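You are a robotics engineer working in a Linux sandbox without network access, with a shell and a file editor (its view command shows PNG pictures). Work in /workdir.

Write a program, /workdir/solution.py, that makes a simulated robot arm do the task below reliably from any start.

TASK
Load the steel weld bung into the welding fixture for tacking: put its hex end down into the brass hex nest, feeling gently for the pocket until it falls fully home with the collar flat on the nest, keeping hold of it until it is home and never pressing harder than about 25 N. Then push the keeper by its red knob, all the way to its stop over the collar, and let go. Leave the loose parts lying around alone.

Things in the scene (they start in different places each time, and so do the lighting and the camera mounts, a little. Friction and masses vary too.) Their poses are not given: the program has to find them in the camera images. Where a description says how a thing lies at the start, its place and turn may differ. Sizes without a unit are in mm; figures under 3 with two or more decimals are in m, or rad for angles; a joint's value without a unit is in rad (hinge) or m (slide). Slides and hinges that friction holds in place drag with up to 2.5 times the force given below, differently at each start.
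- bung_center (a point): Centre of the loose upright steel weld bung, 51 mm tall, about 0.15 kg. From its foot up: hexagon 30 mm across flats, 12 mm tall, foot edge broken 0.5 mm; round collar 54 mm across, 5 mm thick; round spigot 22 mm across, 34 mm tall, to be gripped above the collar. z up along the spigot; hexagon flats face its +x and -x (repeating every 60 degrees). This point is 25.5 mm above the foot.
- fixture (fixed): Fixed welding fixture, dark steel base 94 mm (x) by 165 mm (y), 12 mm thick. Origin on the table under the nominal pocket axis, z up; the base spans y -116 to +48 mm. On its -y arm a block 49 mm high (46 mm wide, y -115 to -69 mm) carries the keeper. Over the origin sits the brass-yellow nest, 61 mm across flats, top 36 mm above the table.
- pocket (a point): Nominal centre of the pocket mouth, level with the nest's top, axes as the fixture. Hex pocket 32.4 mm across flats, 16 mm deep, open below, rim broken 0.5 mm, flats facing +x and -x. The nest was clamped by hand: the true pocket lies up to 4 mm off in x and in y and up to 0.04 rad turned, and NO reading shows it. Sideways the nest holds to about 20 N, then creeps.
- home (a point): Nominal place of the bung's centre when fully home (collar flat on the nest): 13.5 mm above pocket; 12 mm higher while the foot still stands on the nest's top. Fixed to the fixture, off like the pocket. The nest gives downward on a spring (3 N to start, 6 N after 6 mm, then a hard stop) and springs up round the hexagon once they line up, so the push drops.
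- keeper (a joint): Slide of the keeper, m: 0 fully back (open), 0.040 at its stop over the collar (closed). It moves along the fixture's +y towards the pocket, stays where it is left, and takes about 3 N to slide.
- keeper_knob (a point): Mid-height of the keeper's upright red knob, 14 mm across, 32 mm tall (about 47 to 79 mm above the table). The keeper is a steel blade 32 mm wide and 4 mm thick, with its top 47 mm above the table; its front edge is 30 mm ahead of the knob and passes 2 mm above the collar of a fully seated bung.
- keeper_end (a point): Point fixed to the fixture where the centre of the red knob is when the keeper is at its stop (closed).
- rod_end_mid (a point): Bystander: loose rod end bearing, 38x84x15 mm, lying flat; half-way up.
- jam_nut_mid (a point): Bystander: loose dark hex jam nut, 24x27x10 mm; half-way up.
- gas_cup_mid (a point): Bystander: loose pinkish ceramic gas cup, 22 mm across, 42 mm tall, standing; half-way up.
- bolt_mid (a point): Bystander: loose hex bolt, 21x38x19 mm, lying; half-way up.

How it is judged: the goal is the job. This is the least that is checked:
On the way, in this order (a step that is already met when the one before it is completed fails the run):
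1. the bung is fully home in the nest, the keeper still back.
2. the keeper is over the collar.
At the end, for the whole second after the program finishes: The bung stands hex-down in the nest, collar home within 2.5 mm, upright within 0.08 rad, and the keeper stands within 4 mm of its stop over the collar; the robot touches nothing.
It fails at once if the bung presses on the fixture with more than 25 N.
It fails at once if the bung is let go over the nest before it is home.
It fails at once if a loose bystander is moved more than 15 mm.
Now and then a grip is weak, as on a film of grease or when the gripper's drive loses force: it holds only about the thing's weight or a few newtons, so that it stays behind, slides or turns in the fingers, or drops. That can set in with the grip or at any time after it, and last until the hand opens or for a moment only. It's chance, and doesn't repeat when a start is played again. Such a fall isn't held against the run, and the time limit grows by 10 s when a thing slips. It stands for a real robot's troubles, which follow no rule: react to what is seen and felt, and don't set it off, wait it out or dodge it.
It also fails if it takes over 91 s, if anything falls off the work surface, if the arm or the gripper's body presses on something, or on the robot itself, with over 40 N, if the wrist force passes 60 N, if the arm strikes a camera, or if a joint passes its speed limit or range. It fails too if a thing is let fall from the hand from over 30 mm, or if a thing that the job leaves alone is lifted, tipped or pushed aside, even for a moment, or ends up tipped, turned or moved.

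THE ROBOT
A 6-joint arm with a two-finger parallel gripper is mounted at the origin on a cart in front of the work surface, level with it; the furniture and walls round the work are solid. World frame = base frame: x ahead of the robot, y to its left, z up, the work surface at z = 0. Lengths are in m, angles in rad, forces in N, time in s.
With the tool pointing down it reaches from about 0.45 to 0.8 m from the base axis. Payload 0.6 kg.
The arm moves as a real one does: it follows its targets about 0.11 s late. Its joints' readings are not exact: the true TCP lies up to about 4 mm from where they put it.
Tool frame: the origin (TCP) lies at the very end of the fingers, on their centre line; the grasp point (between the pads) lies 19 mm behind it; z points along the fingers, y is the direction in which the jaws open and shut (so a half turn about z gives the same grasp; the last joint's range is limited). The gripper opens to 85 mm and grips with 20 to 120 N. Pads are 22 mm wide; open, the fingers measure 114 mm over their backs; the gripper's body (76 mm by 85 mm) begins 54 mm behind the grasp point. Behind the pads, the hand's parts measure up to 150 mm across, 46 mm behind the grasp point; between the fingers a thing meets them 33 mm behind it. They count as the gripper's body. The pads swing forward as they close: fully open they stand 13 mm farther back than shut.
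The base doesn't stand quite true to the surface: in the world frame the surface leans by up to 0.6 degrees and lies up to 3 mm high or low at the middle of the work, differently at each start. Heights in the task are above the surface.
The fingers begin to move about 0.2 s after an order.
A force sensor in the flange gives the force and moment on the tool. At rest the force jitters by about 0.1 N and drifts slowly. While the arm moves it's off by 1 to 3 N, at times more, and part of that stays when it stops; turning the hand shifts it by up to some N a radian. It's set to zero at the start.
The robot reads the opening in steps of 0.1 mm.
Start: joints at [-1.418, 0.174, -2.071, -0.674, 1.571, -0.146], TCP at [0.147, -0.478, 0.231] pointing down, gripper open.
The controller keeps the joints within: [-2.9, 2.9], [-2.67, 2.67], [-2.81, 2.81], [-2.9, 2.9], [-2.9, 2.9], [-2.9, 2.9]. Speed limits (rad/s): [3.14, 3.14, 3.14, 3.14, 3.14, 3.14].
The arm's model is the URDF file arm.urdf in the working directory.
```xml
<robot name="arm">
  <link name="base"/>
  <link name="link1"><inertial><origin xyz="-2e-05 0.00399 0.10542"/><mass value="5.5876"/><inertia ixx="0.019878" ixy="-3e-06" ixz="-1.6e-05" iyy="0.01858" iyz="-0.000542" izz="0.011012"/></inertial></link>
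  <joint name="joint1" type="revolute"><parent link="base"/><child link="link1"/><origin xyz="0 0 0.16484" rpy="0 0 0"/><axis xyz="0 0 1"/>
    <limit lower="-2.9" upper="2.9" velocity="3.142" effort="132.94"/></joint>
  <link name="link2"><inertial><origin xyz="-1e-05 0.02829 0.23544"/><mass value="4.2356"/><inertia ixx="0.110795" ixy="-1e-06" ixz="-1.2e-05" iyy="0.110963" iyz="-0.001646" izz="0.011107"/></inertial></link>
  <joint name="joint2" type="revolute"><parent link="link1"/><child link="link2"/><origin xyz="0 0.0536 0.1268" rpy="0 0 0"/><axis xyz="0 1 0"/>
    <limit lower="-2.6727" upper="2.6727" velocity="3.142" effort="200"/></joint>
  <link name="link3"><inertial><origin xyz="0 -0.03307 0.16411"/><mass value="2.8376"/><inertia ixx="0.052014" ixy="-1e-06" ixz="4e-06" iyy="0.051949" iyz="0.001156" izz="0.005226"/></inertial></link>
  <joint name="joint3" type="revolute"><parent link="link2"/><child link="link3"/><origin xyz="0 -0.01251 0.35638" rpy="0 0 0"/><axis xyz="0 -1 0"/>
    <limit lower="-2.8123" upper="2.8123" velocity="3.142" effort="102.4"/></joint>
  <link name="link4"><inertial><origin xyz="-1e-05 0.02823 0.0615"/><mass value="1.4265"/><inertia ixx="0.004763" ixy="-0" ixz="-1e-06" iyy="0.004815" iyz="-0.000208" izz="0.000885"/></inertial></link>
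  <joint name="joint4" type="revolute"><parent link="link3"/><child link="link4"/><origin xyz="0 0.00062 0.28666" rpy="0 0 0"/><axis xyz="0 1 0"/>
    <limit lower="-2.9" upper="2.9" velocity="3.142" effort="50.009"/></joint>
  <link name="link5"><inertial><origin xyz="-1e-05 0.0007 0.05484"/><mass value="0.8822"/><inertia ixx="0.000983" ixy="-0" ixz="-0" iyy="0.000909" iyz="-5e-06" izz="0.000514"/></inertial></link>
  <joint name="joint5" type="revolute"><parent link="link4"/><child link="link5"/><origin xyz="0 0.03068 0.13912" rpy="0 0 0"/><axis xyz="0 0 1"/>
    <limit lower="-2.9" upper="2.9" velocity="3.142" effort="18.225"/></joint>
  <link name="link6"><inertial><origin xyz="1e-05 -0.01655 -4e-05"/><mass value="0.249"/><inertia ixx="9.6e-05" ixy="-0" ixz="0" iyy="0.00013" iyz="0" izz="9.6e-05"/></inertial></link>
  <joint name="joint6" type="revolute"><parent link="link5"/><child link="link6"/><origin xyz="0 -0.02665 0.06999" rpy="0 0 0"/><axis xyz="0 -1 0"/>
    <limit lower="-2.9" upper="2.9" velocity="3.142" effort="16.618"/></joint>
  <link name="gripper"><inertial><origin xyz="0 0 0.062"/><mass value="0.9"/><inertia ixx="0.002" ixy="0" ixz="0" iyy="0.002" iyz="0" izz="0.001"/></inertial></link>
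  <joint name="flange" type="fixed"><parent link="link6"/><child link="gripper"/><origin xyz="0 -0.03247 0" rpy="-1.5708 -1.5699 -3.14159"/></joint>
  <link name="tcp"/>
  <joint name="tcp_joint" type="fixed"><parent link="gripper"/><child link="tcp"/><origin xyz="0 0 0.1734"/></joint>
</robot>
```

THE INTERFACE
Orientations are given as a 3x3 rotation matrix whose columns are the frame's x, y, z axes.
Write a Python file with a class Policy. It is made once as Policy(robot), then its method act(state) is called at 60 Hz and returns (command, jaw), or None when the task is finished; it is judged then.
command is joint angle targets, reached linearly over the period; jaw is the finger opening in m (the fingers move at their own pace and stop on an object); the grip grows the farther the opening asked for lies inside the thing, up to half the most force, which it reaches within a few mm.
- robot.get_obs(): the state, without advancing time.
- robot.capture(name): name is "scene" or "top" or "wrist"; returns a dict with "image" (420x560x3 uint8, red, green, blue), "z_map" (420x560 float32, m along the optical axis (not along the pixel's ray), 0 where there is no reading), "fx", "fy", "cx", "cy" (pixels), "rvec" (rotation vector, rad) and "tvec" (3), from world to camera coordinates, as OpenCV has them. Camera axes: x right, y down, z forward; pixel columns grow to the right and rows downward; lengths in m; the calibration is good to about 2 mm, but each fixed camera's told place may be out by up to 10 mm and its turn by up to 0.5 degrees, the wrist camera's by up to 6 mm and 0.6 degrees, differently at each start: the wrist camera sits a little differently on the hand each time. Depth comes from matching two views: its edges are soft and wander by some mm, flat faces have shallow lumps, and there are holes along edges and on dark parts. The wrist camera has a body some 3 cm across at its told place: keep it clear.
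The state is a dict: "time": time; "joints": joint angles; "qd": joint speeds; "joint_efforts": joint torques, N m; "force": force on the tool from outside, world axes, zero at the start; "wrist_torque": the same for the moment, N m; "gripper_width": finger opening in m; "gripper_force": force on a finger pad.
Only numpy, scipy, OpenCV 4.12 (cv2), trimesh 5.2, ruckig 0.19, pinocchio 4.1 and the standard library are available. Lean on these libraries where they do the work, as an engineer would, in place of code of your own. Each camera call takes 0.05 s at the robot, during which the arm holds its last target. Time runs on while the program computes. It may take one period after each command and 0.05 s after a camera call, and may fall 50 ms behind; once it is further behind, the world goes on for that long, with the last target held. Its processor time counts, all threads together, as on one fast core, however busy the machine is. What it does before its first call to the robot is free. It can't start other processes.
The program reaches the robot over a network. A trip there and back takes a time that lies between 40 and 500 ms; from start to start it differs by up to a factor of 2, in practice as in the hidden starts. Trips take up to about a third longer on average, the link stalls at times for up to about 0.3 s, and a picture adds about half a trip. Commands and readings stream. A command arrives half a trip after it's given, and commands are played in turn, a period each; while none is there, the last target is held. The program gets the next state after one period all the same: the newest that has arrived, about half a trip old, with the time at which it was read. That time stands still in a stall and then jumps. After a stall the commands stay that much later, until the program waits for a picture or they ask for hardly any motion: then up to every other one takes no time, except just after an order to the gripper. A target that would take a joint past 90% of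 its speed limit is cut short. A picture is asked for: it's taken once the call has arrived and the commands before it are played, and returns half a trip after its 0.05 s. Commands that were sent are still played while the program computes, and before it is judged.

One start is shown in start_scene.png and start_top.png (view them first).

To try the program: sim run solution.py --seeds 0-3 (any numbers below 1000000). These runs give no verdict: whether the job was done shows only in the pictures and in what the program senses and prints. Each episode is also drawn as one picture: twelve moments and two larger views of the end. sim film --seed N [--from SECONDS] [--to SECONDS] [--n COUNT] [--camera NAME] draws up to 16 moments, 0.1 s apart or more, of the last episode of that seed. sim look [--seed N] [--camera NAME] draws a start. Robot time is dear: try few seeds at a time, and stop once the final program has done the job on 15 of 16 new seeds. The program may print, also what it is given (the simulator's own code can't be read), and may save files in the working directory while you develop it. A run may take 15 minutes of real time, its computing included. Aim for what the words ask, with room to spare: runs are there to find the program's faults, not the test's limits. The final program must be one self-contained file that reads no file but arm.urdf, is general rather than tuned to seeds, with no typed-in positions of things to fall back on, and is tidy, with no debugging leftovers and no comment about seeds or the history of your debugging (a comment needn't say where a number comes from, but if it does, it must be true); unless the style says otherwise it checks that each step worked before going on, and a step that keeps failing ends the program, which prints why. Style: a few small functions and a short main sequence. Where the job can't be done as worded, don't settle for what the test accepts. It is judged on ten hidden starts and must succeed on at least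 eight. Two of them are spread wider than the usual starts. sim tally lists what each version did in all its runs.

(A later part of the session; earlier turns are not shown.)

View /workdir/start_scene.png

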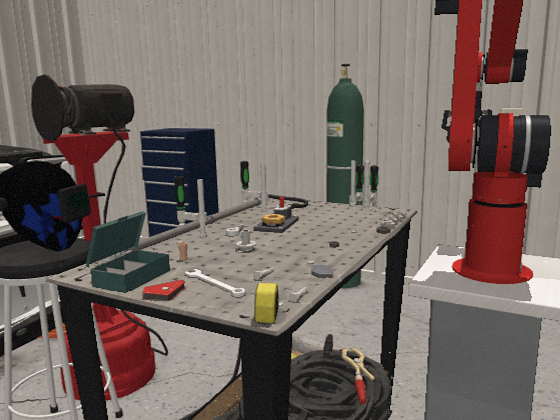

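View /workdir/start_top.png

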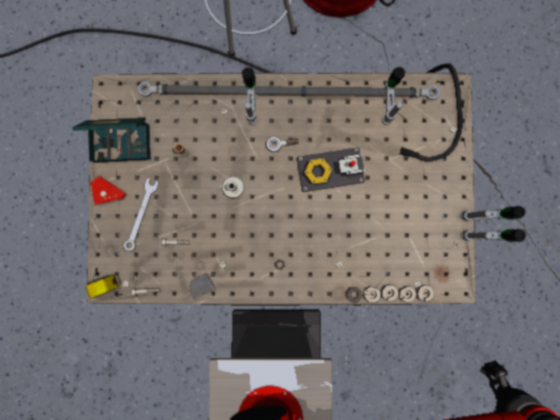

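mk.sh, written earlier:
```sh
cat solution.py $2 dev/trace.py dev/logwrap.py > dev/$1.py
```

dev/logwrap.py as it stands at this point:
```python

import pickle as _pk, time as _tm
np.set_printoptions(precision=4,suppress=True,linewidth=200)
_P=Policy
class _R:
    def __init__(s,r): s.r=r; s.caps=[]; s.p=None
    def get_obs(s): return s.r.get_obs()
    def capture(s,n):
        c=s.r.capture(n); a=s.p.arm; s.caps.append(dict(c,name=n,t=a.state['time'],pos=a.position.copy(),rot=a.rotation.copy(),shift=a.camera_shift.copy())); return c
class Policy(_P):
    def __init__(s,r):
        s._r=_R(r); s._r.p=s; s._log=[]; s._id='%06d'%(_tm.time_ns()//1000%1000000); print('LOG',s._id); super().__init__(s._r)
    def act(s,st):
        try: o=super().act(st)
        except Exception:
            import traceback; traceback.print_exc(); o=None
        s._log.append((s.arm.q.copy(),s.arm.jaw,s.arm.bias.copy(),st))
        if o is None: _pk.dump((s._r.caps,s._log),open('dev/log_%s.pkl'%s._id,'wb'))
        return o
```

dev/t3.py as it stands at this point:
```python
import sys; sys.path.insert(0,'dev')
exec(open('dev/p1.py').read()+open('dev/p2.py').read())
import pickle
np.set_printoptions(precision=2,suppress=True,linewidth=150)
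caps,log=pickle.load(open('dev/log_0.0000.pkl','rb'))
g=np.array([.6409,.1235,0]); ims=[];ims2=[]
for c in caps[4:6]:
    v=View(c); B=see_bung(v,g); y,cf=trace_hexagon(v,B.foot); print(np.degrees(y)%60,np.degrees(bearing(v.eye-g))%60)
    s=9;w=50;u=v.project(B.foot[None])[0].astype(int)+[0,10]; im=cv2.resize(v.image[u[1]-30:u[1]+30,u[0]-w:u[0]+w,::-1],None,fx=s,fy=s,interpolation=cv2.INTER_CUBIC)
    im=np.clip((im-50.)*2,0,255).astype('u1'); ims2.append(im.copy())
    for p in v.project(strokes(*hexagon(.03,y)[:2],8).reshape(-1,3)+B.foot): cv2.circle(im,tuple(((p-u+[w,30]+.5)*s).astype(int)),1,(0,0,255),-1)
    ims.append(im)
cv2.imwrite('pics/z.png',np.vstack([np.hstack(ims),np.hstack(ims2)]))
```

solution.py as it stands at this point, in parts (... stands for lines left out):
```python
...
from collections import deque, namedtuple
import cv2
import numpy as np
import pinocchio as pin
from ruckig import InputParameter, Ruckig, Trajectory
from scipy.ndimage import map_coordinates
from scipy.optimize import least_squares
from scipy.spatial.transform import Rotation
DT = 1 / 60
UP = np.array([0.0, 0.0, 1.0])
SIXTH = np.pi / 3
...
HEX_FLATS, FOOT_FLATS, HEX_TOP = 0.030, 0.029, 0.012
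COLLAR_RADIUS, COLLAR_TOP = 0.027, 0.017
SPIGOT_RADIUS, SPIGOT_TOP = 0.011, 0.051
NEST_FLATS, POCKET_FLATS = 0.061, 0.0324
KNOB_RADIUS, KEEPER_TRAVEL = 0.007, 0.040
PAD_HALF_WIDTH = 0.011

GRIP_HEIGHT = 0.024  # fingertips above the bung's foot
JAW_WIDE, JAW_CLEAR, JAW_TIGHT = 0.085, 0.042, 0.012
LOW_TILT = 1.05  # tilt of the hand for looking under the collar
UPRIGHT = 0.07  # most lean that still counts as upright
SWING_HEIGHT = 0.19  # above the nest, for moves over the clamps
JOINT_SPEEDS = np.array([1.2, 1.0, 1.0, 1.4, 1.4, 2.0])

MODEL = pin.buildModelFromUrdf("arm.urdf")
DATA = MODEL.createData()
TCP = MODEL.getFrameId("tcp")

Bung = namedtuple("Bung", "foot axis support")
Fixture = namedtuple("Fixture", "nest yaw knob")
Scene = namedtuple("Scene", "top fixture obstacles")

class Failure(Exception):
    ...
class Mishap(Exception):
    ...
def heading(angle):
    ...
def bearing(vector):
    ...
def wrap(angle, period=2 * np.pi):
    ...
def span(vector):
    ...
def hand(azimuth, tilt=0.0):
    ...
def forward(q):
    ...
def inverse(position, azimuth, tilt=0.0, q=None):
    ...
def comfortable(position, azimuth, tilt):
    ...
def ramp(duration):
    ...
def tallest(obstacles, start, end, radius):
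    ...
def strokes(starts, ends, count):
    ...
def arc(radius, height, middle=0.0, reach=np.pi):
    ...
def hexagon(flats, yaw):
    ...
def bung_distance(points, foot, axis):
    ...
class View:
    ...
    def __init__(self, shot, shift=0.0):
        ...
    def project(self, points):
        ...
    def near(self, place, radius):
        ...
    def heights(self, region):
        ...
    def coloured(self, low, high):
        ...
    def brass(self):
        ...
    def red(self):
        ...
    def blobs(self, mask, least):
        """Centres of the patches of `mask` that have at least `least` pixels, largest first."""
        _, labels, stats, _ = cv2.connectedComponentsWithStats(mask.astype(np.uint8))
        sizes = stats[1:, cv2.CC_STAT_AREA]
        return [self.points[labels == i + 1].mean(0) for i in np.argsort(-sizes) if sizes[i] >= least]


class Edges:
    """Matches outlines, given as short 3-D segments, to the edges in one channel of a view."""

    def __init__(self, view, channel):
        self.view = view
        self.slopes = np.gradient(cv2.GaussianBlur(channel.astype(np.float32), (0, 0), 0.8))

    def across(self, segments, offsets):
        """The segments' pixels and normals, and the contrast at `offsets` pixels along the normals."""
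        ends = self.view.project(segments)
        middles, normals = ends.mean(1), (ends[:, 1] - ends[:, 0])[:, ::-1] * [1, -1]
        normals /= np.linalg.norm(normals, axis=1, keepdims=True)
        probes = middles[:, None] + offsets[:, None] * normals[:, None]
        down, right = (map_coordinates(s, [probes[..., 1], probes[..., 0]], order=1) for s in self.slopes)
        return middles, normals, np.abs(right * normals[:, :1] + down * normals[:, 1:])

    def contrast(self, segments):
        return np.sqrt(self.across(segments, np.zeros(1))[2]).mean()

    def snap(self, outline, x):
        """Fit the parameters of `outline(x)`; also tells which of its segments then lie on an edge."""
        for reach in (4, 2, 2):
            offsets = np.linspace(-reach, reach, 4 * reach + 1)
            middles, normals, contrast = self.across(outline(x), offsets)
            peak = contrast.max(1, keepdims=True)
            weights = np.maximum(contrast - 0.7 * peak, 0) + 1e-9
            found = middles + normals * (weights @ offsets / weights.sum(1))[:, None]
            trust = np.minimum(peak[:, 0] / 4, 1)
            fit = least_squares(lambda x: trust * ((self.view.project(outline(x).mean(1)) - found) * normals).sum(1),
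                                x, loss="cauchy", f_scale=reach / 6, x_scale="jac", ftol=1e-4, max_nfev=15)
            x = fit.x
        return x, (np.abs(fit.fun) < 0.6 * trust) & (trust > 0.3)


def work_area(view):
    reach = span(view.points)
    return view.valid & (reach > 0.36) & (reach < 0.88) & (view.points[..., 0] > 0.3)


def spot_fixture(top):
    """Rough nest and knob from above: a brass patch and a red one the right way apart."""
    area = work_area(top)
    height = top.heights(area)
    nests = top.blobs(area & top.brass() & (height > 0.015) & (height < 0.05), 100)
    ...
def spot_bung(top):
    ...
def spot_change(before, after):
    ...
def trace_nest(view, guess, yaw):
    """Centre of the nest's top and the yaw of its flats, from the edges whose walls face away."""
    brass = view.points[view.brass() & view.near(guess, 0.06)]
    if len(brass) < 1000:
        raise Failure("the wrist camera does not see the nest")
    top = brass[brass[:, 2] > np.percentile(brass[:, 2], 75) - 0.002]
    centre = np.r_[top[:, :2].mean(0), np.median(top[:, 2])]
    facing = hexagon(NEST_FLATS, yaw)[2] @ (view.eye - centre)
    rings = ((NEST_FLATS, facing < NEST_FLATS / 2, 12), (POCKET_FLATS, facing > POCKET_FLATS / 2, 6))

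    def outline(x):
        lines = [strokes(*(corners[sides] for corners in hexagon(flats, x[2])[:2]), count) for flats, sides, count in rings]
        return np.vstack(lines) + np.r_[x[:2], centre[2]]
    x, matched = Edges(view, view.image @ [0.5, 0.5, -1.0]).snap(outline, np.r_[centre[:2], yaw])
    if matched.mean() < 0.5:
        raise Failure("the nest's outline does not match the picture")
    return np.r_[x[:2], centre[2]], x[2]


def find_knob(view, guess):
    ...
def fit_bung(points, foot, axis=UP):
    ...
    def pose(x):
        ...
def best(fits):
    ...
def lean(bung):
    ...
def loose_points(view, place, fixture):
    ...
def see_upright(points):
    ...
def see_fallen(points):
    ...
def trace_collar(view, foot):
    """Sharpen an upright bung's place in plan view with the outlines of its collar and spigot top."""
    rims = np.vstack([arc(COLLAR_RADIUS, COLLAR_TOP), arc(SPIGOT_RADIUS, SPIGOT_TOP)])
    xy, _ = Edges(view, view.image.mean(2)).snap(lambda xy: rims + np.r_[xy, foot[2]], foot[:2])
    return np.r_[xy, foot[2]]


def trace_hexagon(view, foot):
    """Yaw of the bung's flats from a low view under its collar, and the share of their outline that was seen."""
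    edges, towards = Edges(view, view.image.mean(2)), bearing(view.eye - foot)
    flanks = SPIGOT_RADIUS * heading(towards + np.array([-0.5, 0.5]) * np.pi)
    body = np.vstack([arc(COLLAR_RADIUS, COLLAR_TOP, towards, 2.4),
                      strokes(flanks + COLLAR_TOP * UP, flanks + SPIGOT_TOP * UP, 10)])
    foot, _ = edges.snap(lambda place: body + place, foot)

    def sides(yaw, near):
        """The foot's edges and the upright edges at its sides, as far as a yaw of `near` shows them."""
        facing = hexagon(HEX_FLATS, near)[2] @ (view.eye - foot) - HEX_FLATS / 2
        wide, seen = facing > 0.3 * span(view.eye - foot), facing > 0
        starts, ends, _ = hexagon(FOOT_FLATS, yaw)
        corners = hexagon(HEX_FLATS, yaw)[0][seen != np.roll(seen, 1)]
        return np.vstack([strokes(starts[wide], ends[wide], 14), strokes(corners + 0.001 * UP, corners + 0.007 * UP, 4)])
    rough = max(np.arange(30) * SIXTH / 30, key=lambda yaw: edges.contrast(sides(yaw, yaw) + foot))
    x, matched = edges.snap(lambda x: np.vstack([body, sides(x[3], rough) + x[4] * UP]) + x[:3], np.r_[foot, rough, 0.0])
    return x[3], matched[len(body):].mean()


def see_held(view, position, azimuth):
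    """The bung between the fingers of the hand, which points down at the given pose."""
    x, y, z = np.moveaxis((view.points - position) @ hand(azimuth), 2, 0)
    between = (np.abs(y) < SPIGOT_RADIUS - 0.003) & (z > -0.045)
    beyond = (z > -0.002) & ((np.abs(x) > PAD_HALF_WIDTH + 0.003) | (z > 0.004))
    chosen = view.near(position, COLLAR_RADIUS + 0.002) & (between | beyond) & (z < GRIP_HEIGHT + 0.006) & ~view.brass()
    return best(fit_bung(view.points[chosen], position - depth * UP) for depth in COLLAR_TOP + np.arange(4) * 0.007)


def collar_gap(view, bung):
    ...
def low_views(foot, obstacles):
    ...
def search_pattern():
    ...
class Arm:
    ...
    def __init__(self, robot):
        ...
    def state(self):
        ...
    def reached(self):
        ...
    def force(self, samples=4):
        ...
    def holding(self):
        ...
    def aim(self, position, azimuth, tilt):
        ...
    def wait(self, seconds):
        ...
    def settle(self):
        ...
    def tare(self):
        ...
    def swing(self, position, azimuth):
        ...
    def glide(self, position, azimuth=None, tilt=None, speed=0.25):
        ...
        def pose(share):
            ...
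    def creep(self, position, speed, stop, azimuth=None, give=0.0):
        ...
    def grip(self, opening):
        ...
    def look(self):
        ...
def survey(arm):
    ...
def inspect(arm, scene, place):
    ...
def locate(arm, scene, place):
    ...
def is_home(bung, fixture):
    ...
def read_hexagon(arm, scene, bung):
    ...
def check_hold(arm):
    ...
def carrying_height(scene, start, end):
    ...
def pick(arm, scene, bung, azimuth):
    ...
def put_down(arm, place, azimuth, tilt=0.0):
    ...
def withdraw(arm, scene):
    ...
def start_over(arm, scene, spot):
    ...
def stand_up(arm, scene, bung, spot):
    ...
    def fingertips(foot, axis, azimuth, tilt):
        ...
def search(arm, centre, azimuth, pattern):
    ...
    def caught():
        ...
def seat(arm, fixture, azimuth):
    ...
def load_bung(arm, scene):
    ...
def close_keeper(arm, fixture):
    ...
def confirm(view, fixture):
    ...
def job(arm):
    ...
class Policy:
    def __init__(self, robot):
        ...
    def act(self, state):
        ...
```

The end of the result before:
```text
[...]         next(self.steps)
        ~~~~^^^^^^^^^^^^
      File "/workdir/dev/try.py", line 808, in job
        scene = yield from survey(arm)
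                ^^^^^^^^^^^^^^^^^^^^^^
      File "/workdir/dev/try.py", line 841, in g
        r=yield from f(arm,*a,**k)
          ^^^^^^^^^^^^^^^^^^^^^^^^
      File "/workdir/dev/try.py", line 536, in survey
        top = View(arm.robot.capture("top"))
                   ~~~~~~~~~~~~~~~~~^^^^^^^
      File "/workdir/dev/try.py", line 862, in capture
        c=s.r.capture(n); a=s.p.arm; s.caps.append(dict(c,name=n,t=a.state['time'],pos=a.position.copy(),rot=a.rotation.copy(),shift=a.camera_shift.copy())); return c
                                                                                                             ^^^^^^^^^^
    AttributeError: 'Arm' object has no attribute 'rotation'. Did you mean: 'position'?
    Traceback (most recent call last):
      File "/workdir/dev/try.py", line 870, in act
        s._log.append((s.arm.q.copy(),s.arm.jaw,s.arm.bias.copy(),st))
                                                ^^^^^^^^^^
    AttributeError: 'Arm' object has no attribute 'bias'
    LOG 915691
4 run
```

```bash
cd /workdir; sed -i 's/rot=a.rotation.copy()/rot=hand(a.azimuth,a.tilt)/; s/s.arm.bias/s.arm.force_bias/' dev/logwrap.py; sh dev/mk.sh try; sim run dev/try.py --seeds 5-7
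```

```text
seed 5: ran (50.25 s, 0.25 s of it while the program computed)
  peaks (forces smoothed over 0.04 s; joint_speed as a share of its limit): {'wrist_N': 17.35, 'joint_speed': 0.64}
  printed:
    LOG 896615
        find_knob [ 0.6253 -0.2315  0.0744]
    5.4 survey ([ 0.6432 -0.1392  0.0325], -0.2012, [ 0.6279 -0.2283  0.0744]) cal [-3.7 -1.9 -0. ]
    7.5 inspect B([450.3  53.8  -2.1] lean 0.017 sup 0.84) 
        trace_hexagon (0.4189, 0.0278)
        trace_hexagon (0.6369, 0.0278)
        trace_hexagon (0.0664, 0.6111)
    29.0 check_hold (view, B([449.9  54.4  70.9] lean 0.018 sup 0.90)) hang [ 0.4 -0.6 24.4] F [ 0.3  0.1 -2. ] w 20.3 gf 59
    31.2 check_hold (view, B([ 642.5 -138.3   69.8] lean 0.021 sup 0.91)) hang [ 0.7 -0.9 25.5] F [ 1.1  0.1 -1.7] w 20.3 gf 59
    37.2 check_hold (view, B([ 644.4 -139.8   18.7] lean 0.014 sup 0.92)) hang [-0.5 -0.3 23.5] F [-0.8  0.6  3.5] w 20.3 gf 59
        collar_gap 0.0004
    37.7 seat None 
        find_knob [ 0.6358 -0.1916  0.0747]
    48.8 close_keeper view 
    The bung is home and the keeper is closed.
seed 6: ran (60.19 s, 0.18 s of it while the program computed)
  peaks (forces smoothed over 0.04 s; joint_speed as a share of its limit): {'wrist_N': 16.43, 'joint_speed': 0.64}
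  printed:
    LOG 870440
        find_knob [ 0.4836 -0.1418  0.0864]
    5.7 survey ([ 0.4955 -0.0645  0.0439], -0.1539, [ 0.4853 -0.1429  0.0864]) cal [ 0.8 -1.9 -0. ]
    7.5 inspect B([576.  166.8   7.9] lean 0.018 sup 0.84) 
        trace_hexagon (-0.0105, 0.6389)
        trace_hexagon (0.8030, 0.9722)
    24.7 check_hold (view, B([575.4 167.1  83.4] lean 0.023 sup 0.90)) hang [ 0.6 -0.2 24.3] F [ 1.3 -1.1 -1.5] w 19.9 gf 60
    26.8 check_hold (view, B([495.6 -64.1  84.2] lean 0.017 sup 0.90)) hang [-0.1 -0.4 23.6] F [ 0.9 -0.5 -1.4] w 19.9 gf 60
    32.4 check_hold (view, B([495.2 -65.1  30.2] lean 0.016 sup 0.93)) hang [ 0.2  0.1 23.8] F [-0.7  1.1  3.8] w 19.9 gf 60
        collar_gap 0.0005
    32.7 seat None 
        find_knob [ 0.4889 -0.11    0.0864]
        find_knob [ 0.4888 -0.1097  0.0865]
        find_knob [ 0.489  -0.1099  0.0865]
    Giving up: the keeper does not reach its stop.
seed 7: ran (38.14 s, 0.21 s of it while the program computed)
  peaks (forces smoothed over 0.04 s; joint_speed as a share of its limit): {'wrist_N': 19.29, 'joint_speed': 0.64}
  printed:
    LOG 871292
        find_knob [ 0.4793 -0.081   0.0817]
    5.6 survey ([0.5017 0.0004 0.0403], -0.2796, [ 0.4782 -0.0819  0.0817]) cal [0.9 1.1 0. ]
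    7.1 inspect B([543.7 114.9   5.6] lean 0.014 sup 0.84) 
        trace_hexagon (0.0182, 0.9000)
    18.5 check_hold (view, B([543.6 115.2  79.6] lean 0.022 sup 0.91)) hang [ 0.2 -0.3 24.8] F [-0.3 -0.  -1.8] w 20.0 gf 61
    20.0 check_hold (view, B([502.6   0.9  80.3] lean 0.021 sup 0.89)) hang [-0.8 -0.4 24.1] F [-0.1 -0.1 -1.8] w 20.0 gf 60
    25.6 check_hold (view, B([502.  -0.  27.] lean 0.021 sup 0.91)) hang [-1.1  0.  23.9] F [ 0.4 -0.   3.8] w 20.0 gf 61
        collar_gap 0.0005
    25.8 seat None 
        find_knob [ 0.487  -0.046   0.0821]
    36.7 close_keeper view 
    The bung is home and the keeper is closed.
seed 5 drawn, picture: /workdir/pics/film_17_5.png
seed 6 drawn, picture: /workdir/pics/film_17_6.png
seed 7 drawn, picture: /workdir/pics/film_17_7.png
3 run
```

```bash
cd /workdir; cat > dev/hex.py <<'E'
import sys; sys.path.insert(0,'.')
import solution as S
from solution import *
import pickle
np.set_printoptions(precision=2,suppress=True,linewidth=150)
ims=[]
last={}
_s=Edges.snap
def snap(self,o,x):
    r=_s(self,o,x); last['segs']=o(r[0]); last['m']=r[1]; return r
Edges.snap=snap
for id in sys.argv[1:]:
    caps,log=pickle.load(open(f'dev/log_{id}.pkl','rb'))
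    for c in caps:
        if c['name']!='wrist' or c['rot'][2,2]<-.6: continue
        v=View(c,c['rot']@c['shift']); away=heading(bearing(c['rot'][:,0]))
        prev=[d for d in caps if d['t']<c['t'] and d['rot'][2,2]<-.99][-1]; pv=View(prev,prev['rot']@prev['shift'])
        h=pv.heights(pv.near(prev['pos'],.2)); g=see_upright(pv.points[pv.near(prev['pos'],.045)&(h>.005)&(h<.095)]).foot
        rise=v.points[...,2]-g[2]; B=see_upright(v.points[v.near(g,.035)&(rise>.009)&(rise<.062)])
        y,cf=trace_hexagon(v,B.foot); txt='%s %.1f yaw %.1f q %.2f sup %.2f'%(id,c['t'],np.degrees(y)%60,cf,B.support); print(txt,(B.foot-g)*1e3)
        s=5;w=55;u=v.project(B.foot[None])[0].astype(int)+[0,15]; im=cv2.resize(v.image[u[1]-35:u[1]+35,u[0]-w:u[0]+w,::-1],None,fx=s,fy=s,interpolation=cv2.INTER_CUBIC)
        im=np.clip((im-30.)*1.6,0,255).astype('u1')
        for p,m in zip(v.project(last['segs'].mean(1)),last['m']): cv2.circle(im,tuple(((p-u+[w,35]+.5)*s).astype(int)),1,(0,255,0) if m else (0,0,255),-1)
        cv2.putText(im,txt,(5,15),0,.5,(255,0,0)); ims.append(im)
while len(ims)%3: ims.append(ims[0]*0)
cv2.imwrite('pics/z.png',np.vstack([np.hstack(ims[i:i+3]) for i in range(0,len(ims),3)]))
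E
python dev/hex.py 896615 870440 871292; python dev/show.py 896615
```

View /workdir/pics/z.png

View /workdir/pics/caps.png

View /workdir/pics/plot.png

```text
896615 9.6 yaw 24.0 q 0.03 sup 0.90 [0.74 1.98 1.68]
896615 14.4 yaw 36.5 q 0.03 sup 0.90 [1.42 2.08 1.42]
896615 20.9 yaw 3.8 q 0.61 sup 0.90 [-1.21 -2.66  1.94]
870440 11.7 yaw 59.4 q 0.64 sup 0.92 [ 0.61  3.44 -2.39]
870440 17.9 yaw 46.0 q 0.97 sup 0.88 [ 0.37 -3.46 -2.43]
871292 10.8 yaw 1.0 q 0.90 sup 0.89 [ 2.41 -1.96 -0.63]
```

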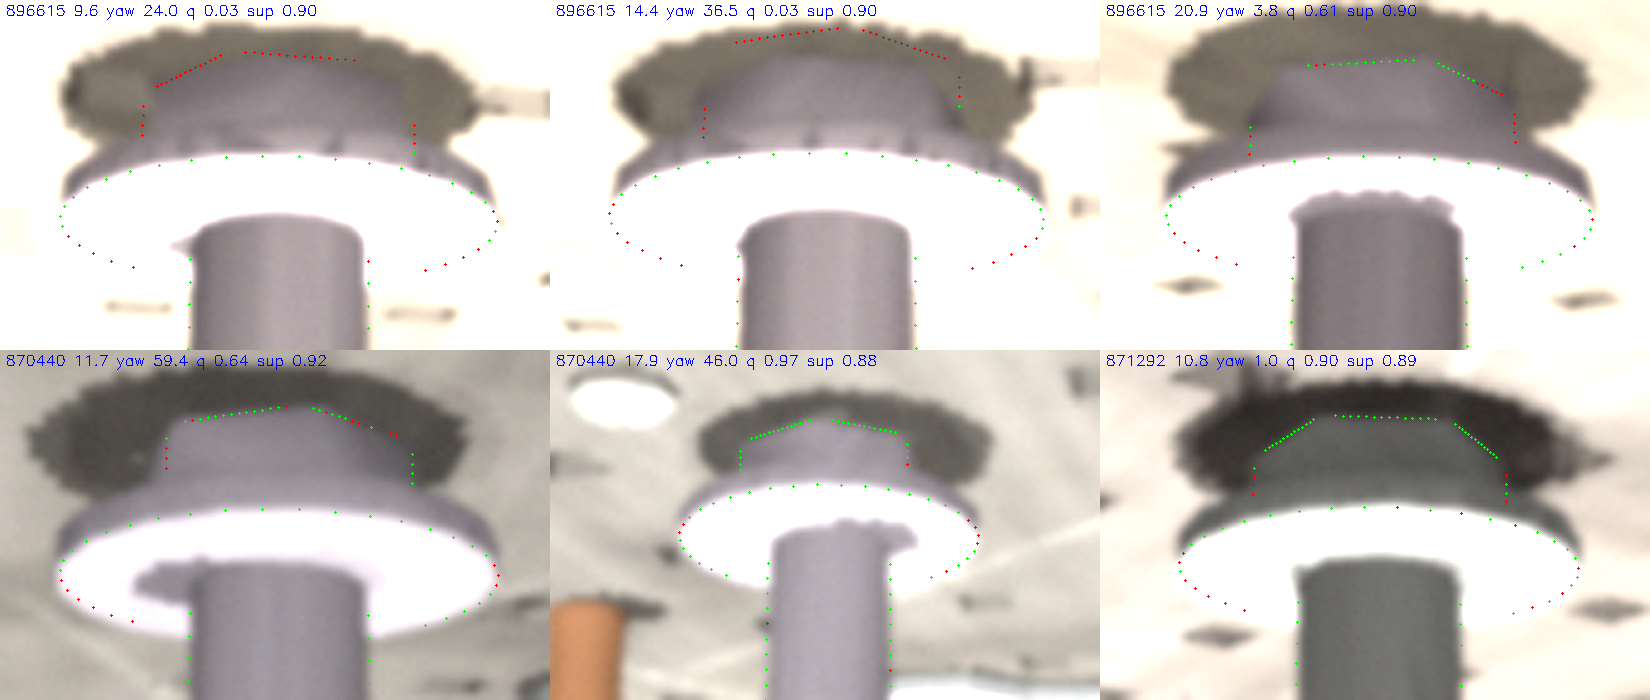

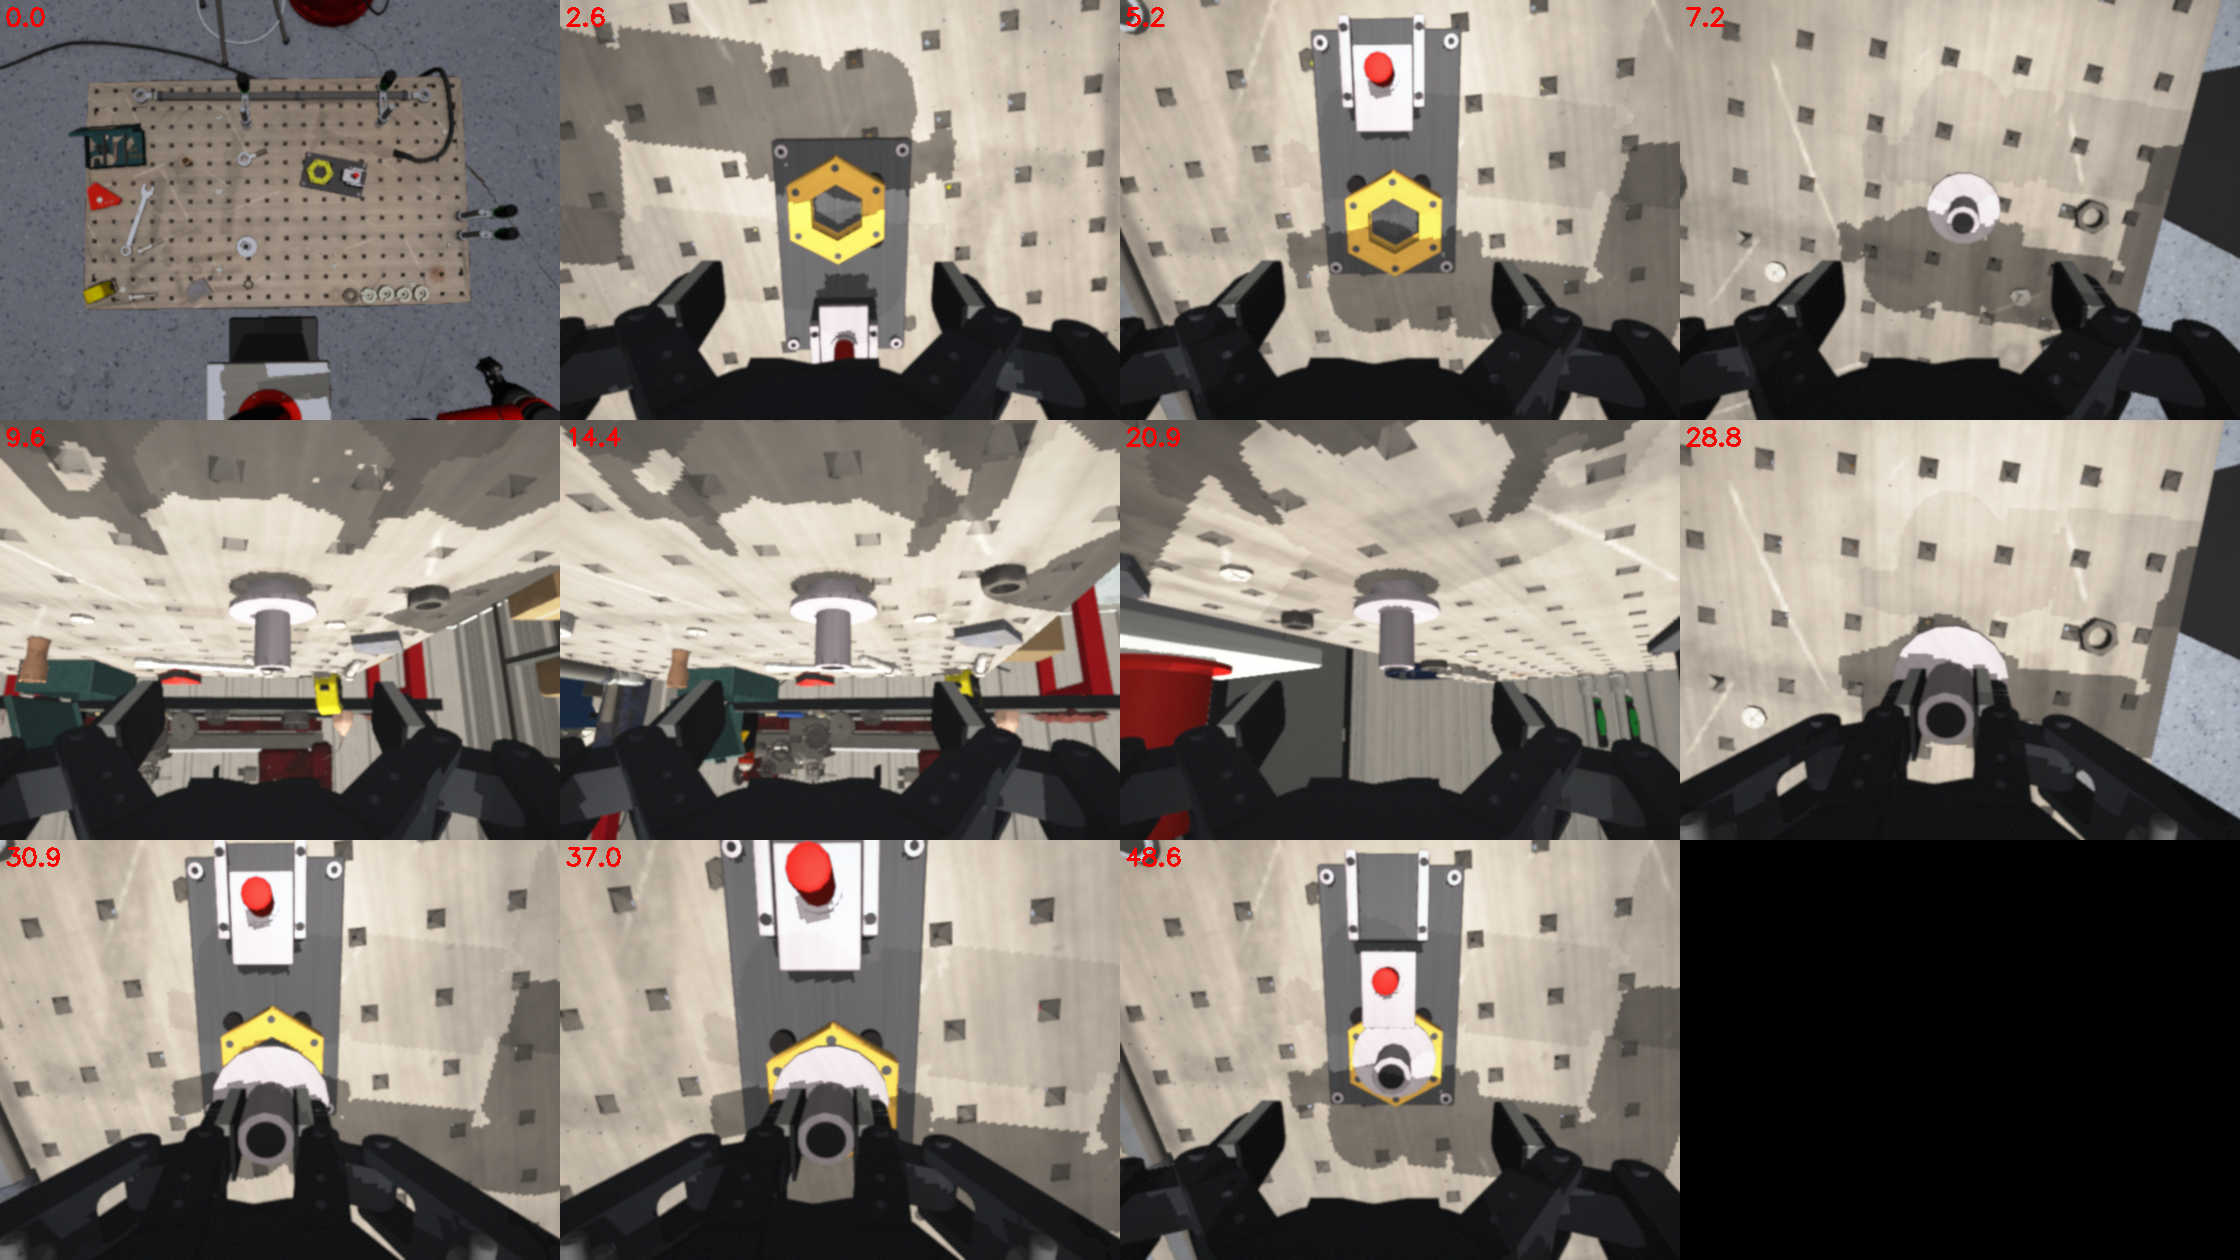

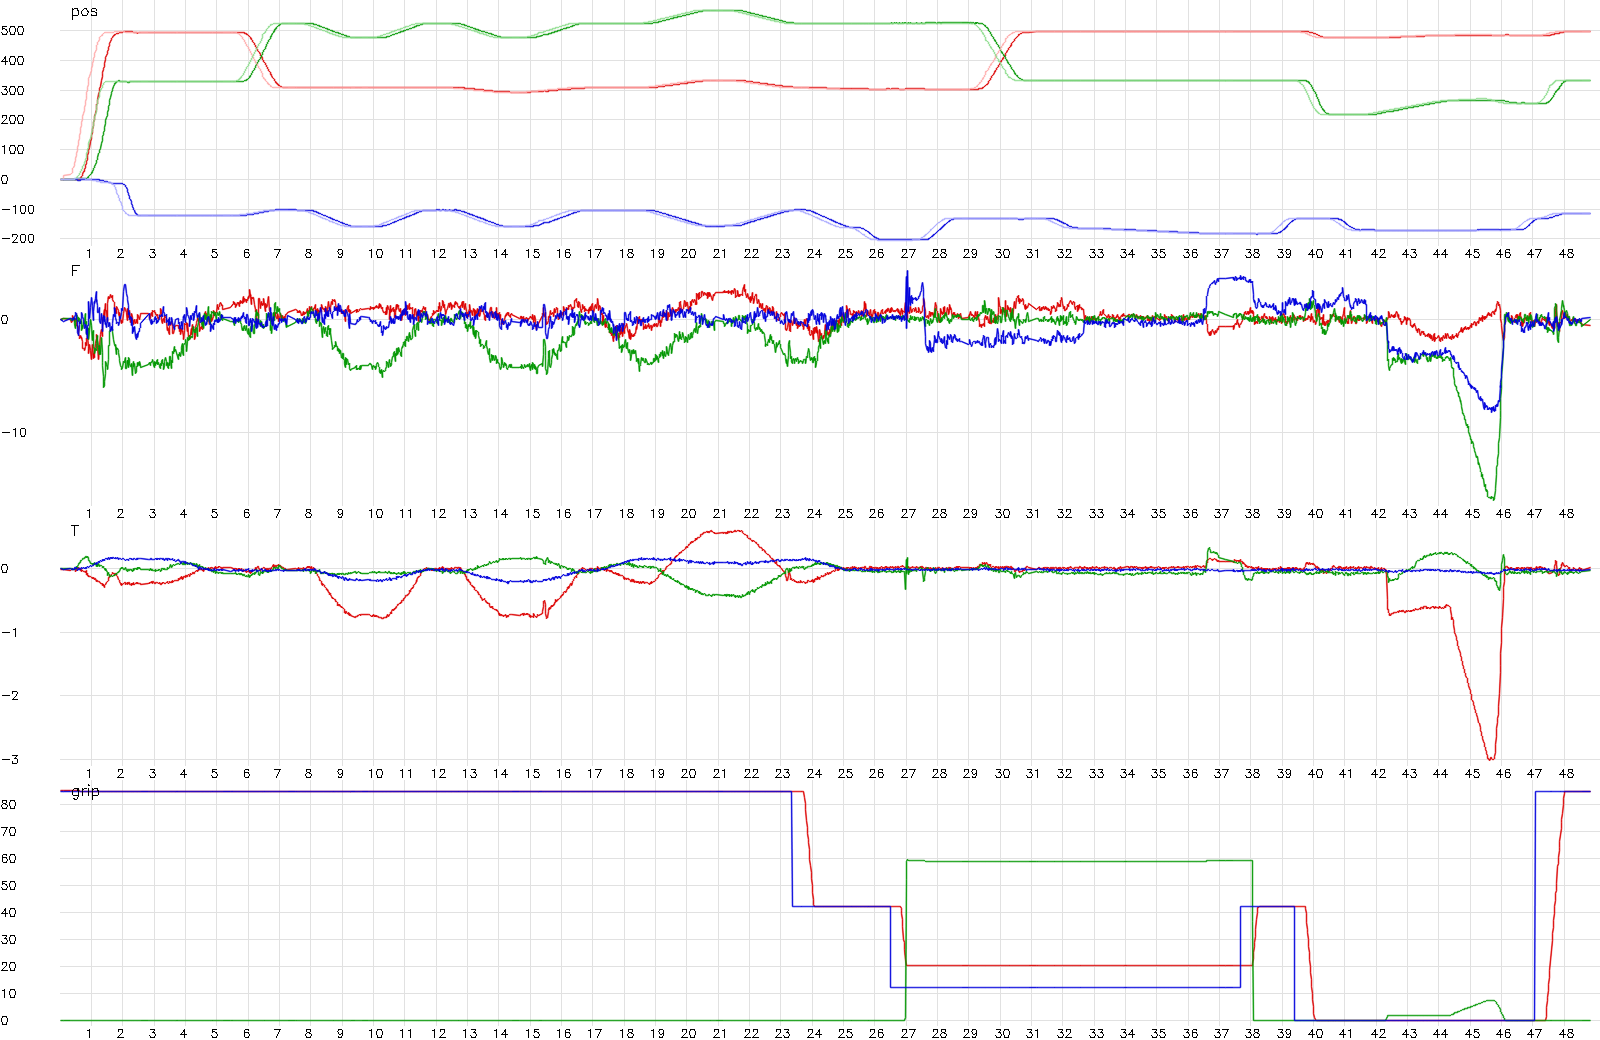

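```bash
cd /workdir; python - <<'E'
s=open('solution.py').read()
a=s.index('class Edges'); b=s.index('def work_area')
s=s[:a]+'''class Edges:
    """Matches outlines, given as short 3-D segments, to a view's edges; each row of `mixes` blends red, green and blue."""

    def __init__(self, view, mixes=BRIGHTNESS_AND_TINT):
        self.view = view
        self.slopes = [np.gradient(cv2.GaussianBlur(view.image @ np.float32(mix), (0, 0), 0.8)) for mix in mixes]

    def across(self, segments, offsets):
        """The segments' pixels and normals, and the contrast at `offsets` pixels along the normals."""
        ends = self.view.project(segments)
        middles, normals = ends.mean(1), (ends[:, 1] - ends[:, 0])[:, ::-1] * [1, -1]
        normals /= np.linalg.norm(normals, axis=1, keepdims=True)
        probes = (middles[:, None] + offsets[:, None] * normals[:, None]).T[::-1]
        slopes = [map_coordinates(right, probes, order=1) * normals[:, 0] + map_coordinates(down, probes, order=1) * normals[:, 1]
                  for down, right in self.slopes]
        return middles, normals, np.linalg.norm(slopes, axis=0).T

    def agreement(self, segments):
        """0 to 1: how far the segments lie on the strongest edge close by."""
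        contrast = self.across(segments, np.arange(-2.0, 3.0))[2]
        return np.mean((contrast[:, 2] / (contrast.max(1) + 0.5)) ** 2)

    def snap(self, outline, x, reaches=(4, 2, 2)):
        """Fit the parameters of `outline(x)`; also tells which of its segments then lie on an edge."""
        for reach in reaches:
            offsets = np.linspace(-reach, reach, 4 * reach + 1)
            middles, normals, contrast = self.across(outline(x), offsets)
            peak = contrast.max(1, keepdims=True)
            weights = np.maximum(contrast - 0.7 * peak, 0) + 1e-9
            found = middles + normals * (weights @ offsets / weights.sum(1))[:, None]
            trust = np.minimum(peak[:, 0] / 4, 1)
            fit = least_squares(lambda x: trust * ((self.view.project(outline(x).mean(1)) - found) * normals).sum(1),
                                x, loss="cauchy", f_scale=reach / 6, x_scale="jac", ftol=1e-4, max_nfev=15)
            x = fit.x
        return x, (np.abs(fit.fun) < 0.5 * trust) & (trust > 0.4)


'''+s[b:]
a=s.index('def trace_hexagon'); b=s.index('def see_held')
s=s[:a]+'''def trace_hexagon(view, foot):
    """Yaw of the bung's flats from a low view under its collar, and the share of their outline that was seen."""
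    edges, towards = Edges(view), bearing(view.eye - foot)
    flanks = SPIGOT_RADIUS * heading(towards + np.array([-0.5, 0.5]) * np.pi)
    body = np.vstack([arc(COLLAR_RADIUS, COLLAR_TOP, towards, 2.4),
                      strokes(flanks + COLLAR_TOP * UP, flanks + SPIGOT_TOP * UP, 10)])
    foot, _ = edges.snap(lambda place: body + place, foot)
    angles = towards + np.linspace(-1.05, 1.05, 37)

    def outline(yaw, rise):
        """The front edge of the foot and the hexagon's two outermost upright edges."""
        front = heading(angles) * (FOOT_FLATS / 2 / np.cos(wrap(angles - yaw, SIXTH)))[:, None]
        corners = hexagon(HEX_FLATS, yaw)[0]
        columns = view.project(corners + foot)[:, 0]
        outermost = corners[[columns.argmin(), columns.argmax()]]
        lines = [np.stack([front[:-1], front[1:]], axis=1), strokes(outermost + 0.001 * UP, outermost + 0.005 * UP, 4)]
        return np.vstack(lines) + rise * UP
    rough = max(((yaw, rise) for yaw in np.arange(30) * SIXTH / 30 for rise in (-0.0005, 0.0, 0.0005)),
                key=lambda x: edges.agreement(outline(*x) + foot))
    x, matched = edges.snap(lambda x: np.vstack([body, outline(*x[3:])]) + x[:3], np.r_[foot, rough], (2, 2))
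    return x[3], matched[len(body):].mean()


'''+s[b:]
s=s.replace("Edges(view, view.image @ [0.5, 0.5, -1.0])","Edges(view, YELLOWNESS)").replace("Edges(view, view.image.mean(2))","Edges(view)")
s=s.replace("JOINT_SPEEDS = np.array([1.2, 1.0, 1.0, 1.4, 1.4, 2.0])\n","""JOINT_SPEEDS = np.array([1.2, 1.0, 1.0, 1.4, 1.4, 2.0])
BRIGHTNESS_AND_TINT = ((0.33, 0.33, 0.33), (1.0, 0.0, -1.0), (-0.6, 1.2, -0.6))
YELLOWNESS = ((0.5, 0.5, -1.0),)
""")
open('solution.py','w').write(s)
s=open('dev/hex.py').read()
s=s.replace("def snap(self,o,x):\n    r=_s(self,o,x)","def snap(self,o,x,*a):\n    r=_s(self,o,x,*a); last['x0']=x").replace("print(txt,(B.foot-g)*1e3)","print(txt,'rough',np.degrees(last['x0'][3]))")
s=s.replace("""    caps,log=pickle.load(open(f'dev/log_{id}.pkl','rb'))
""","""    if id.startswith('ex1'):
        c,log=pickle.load(open(f'dev/{id}.pkl','rb')); caps=[dict(c[n],name='wrist',t=i,pos=forward(c[n]['q'])[0],rot=forward(c[n]['q'])[1],shift=np.zeros(3)) for i,n in enumerate(('b2','t1','t2'))]; id=id[-4:]
    else: caps,log=pickle.load(open(f'dev/log_{id}.pkl','rb'))
""")
open('dev/hex.py','w').write(s)
E
time python dev/hex.py 896615 870440 871292 0.0000 ex1_1799213759347 ex1_1799213759783
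```

View /workdir/pics/z.png

```text
896615 9.6 yaw 8.6 q 0.66 sup 0.90 rough 6.0
896615 14.4 yaw 4.4 q 0.89 sup 0.90 rough 8.0
896615 20.9 yaw 5.9 q 0.84 sup 0.90 rough 6.0
870440 11.7 yaw 53.2 q 0.73 sup 0.92 rough 53.99999999999999
870440 17.9 yaw 49.7 q 0.95 sup 0.88 rough 48.0
871292 10.8 yaw 2.2 q 0.86 sup 0.89 rough 2.0
0.0000 8.8 yaw 5.3 q 1.00 sup 0.89 rough 6.0
0.0000 9.9 yaw 6.5 q 0.91 sup 0.88 rough 6.0
9347 1.0 yaw 47.7 q 0.89 sup 0.87 rough 45.99999999999999
9347 2.0 yaw 46.5 q 0.86 sup 0.89 rough 44.0
9783 1.0 yaw 59.0 q 0.89 sup 0.87 rough 57.99999999999999
9783 2.0 yaw 59.7 q 0.91 sup 0.90 rough 55.99999999999999

real	0m1.897s
user	0m2.296s
sys	0m0.134s
```

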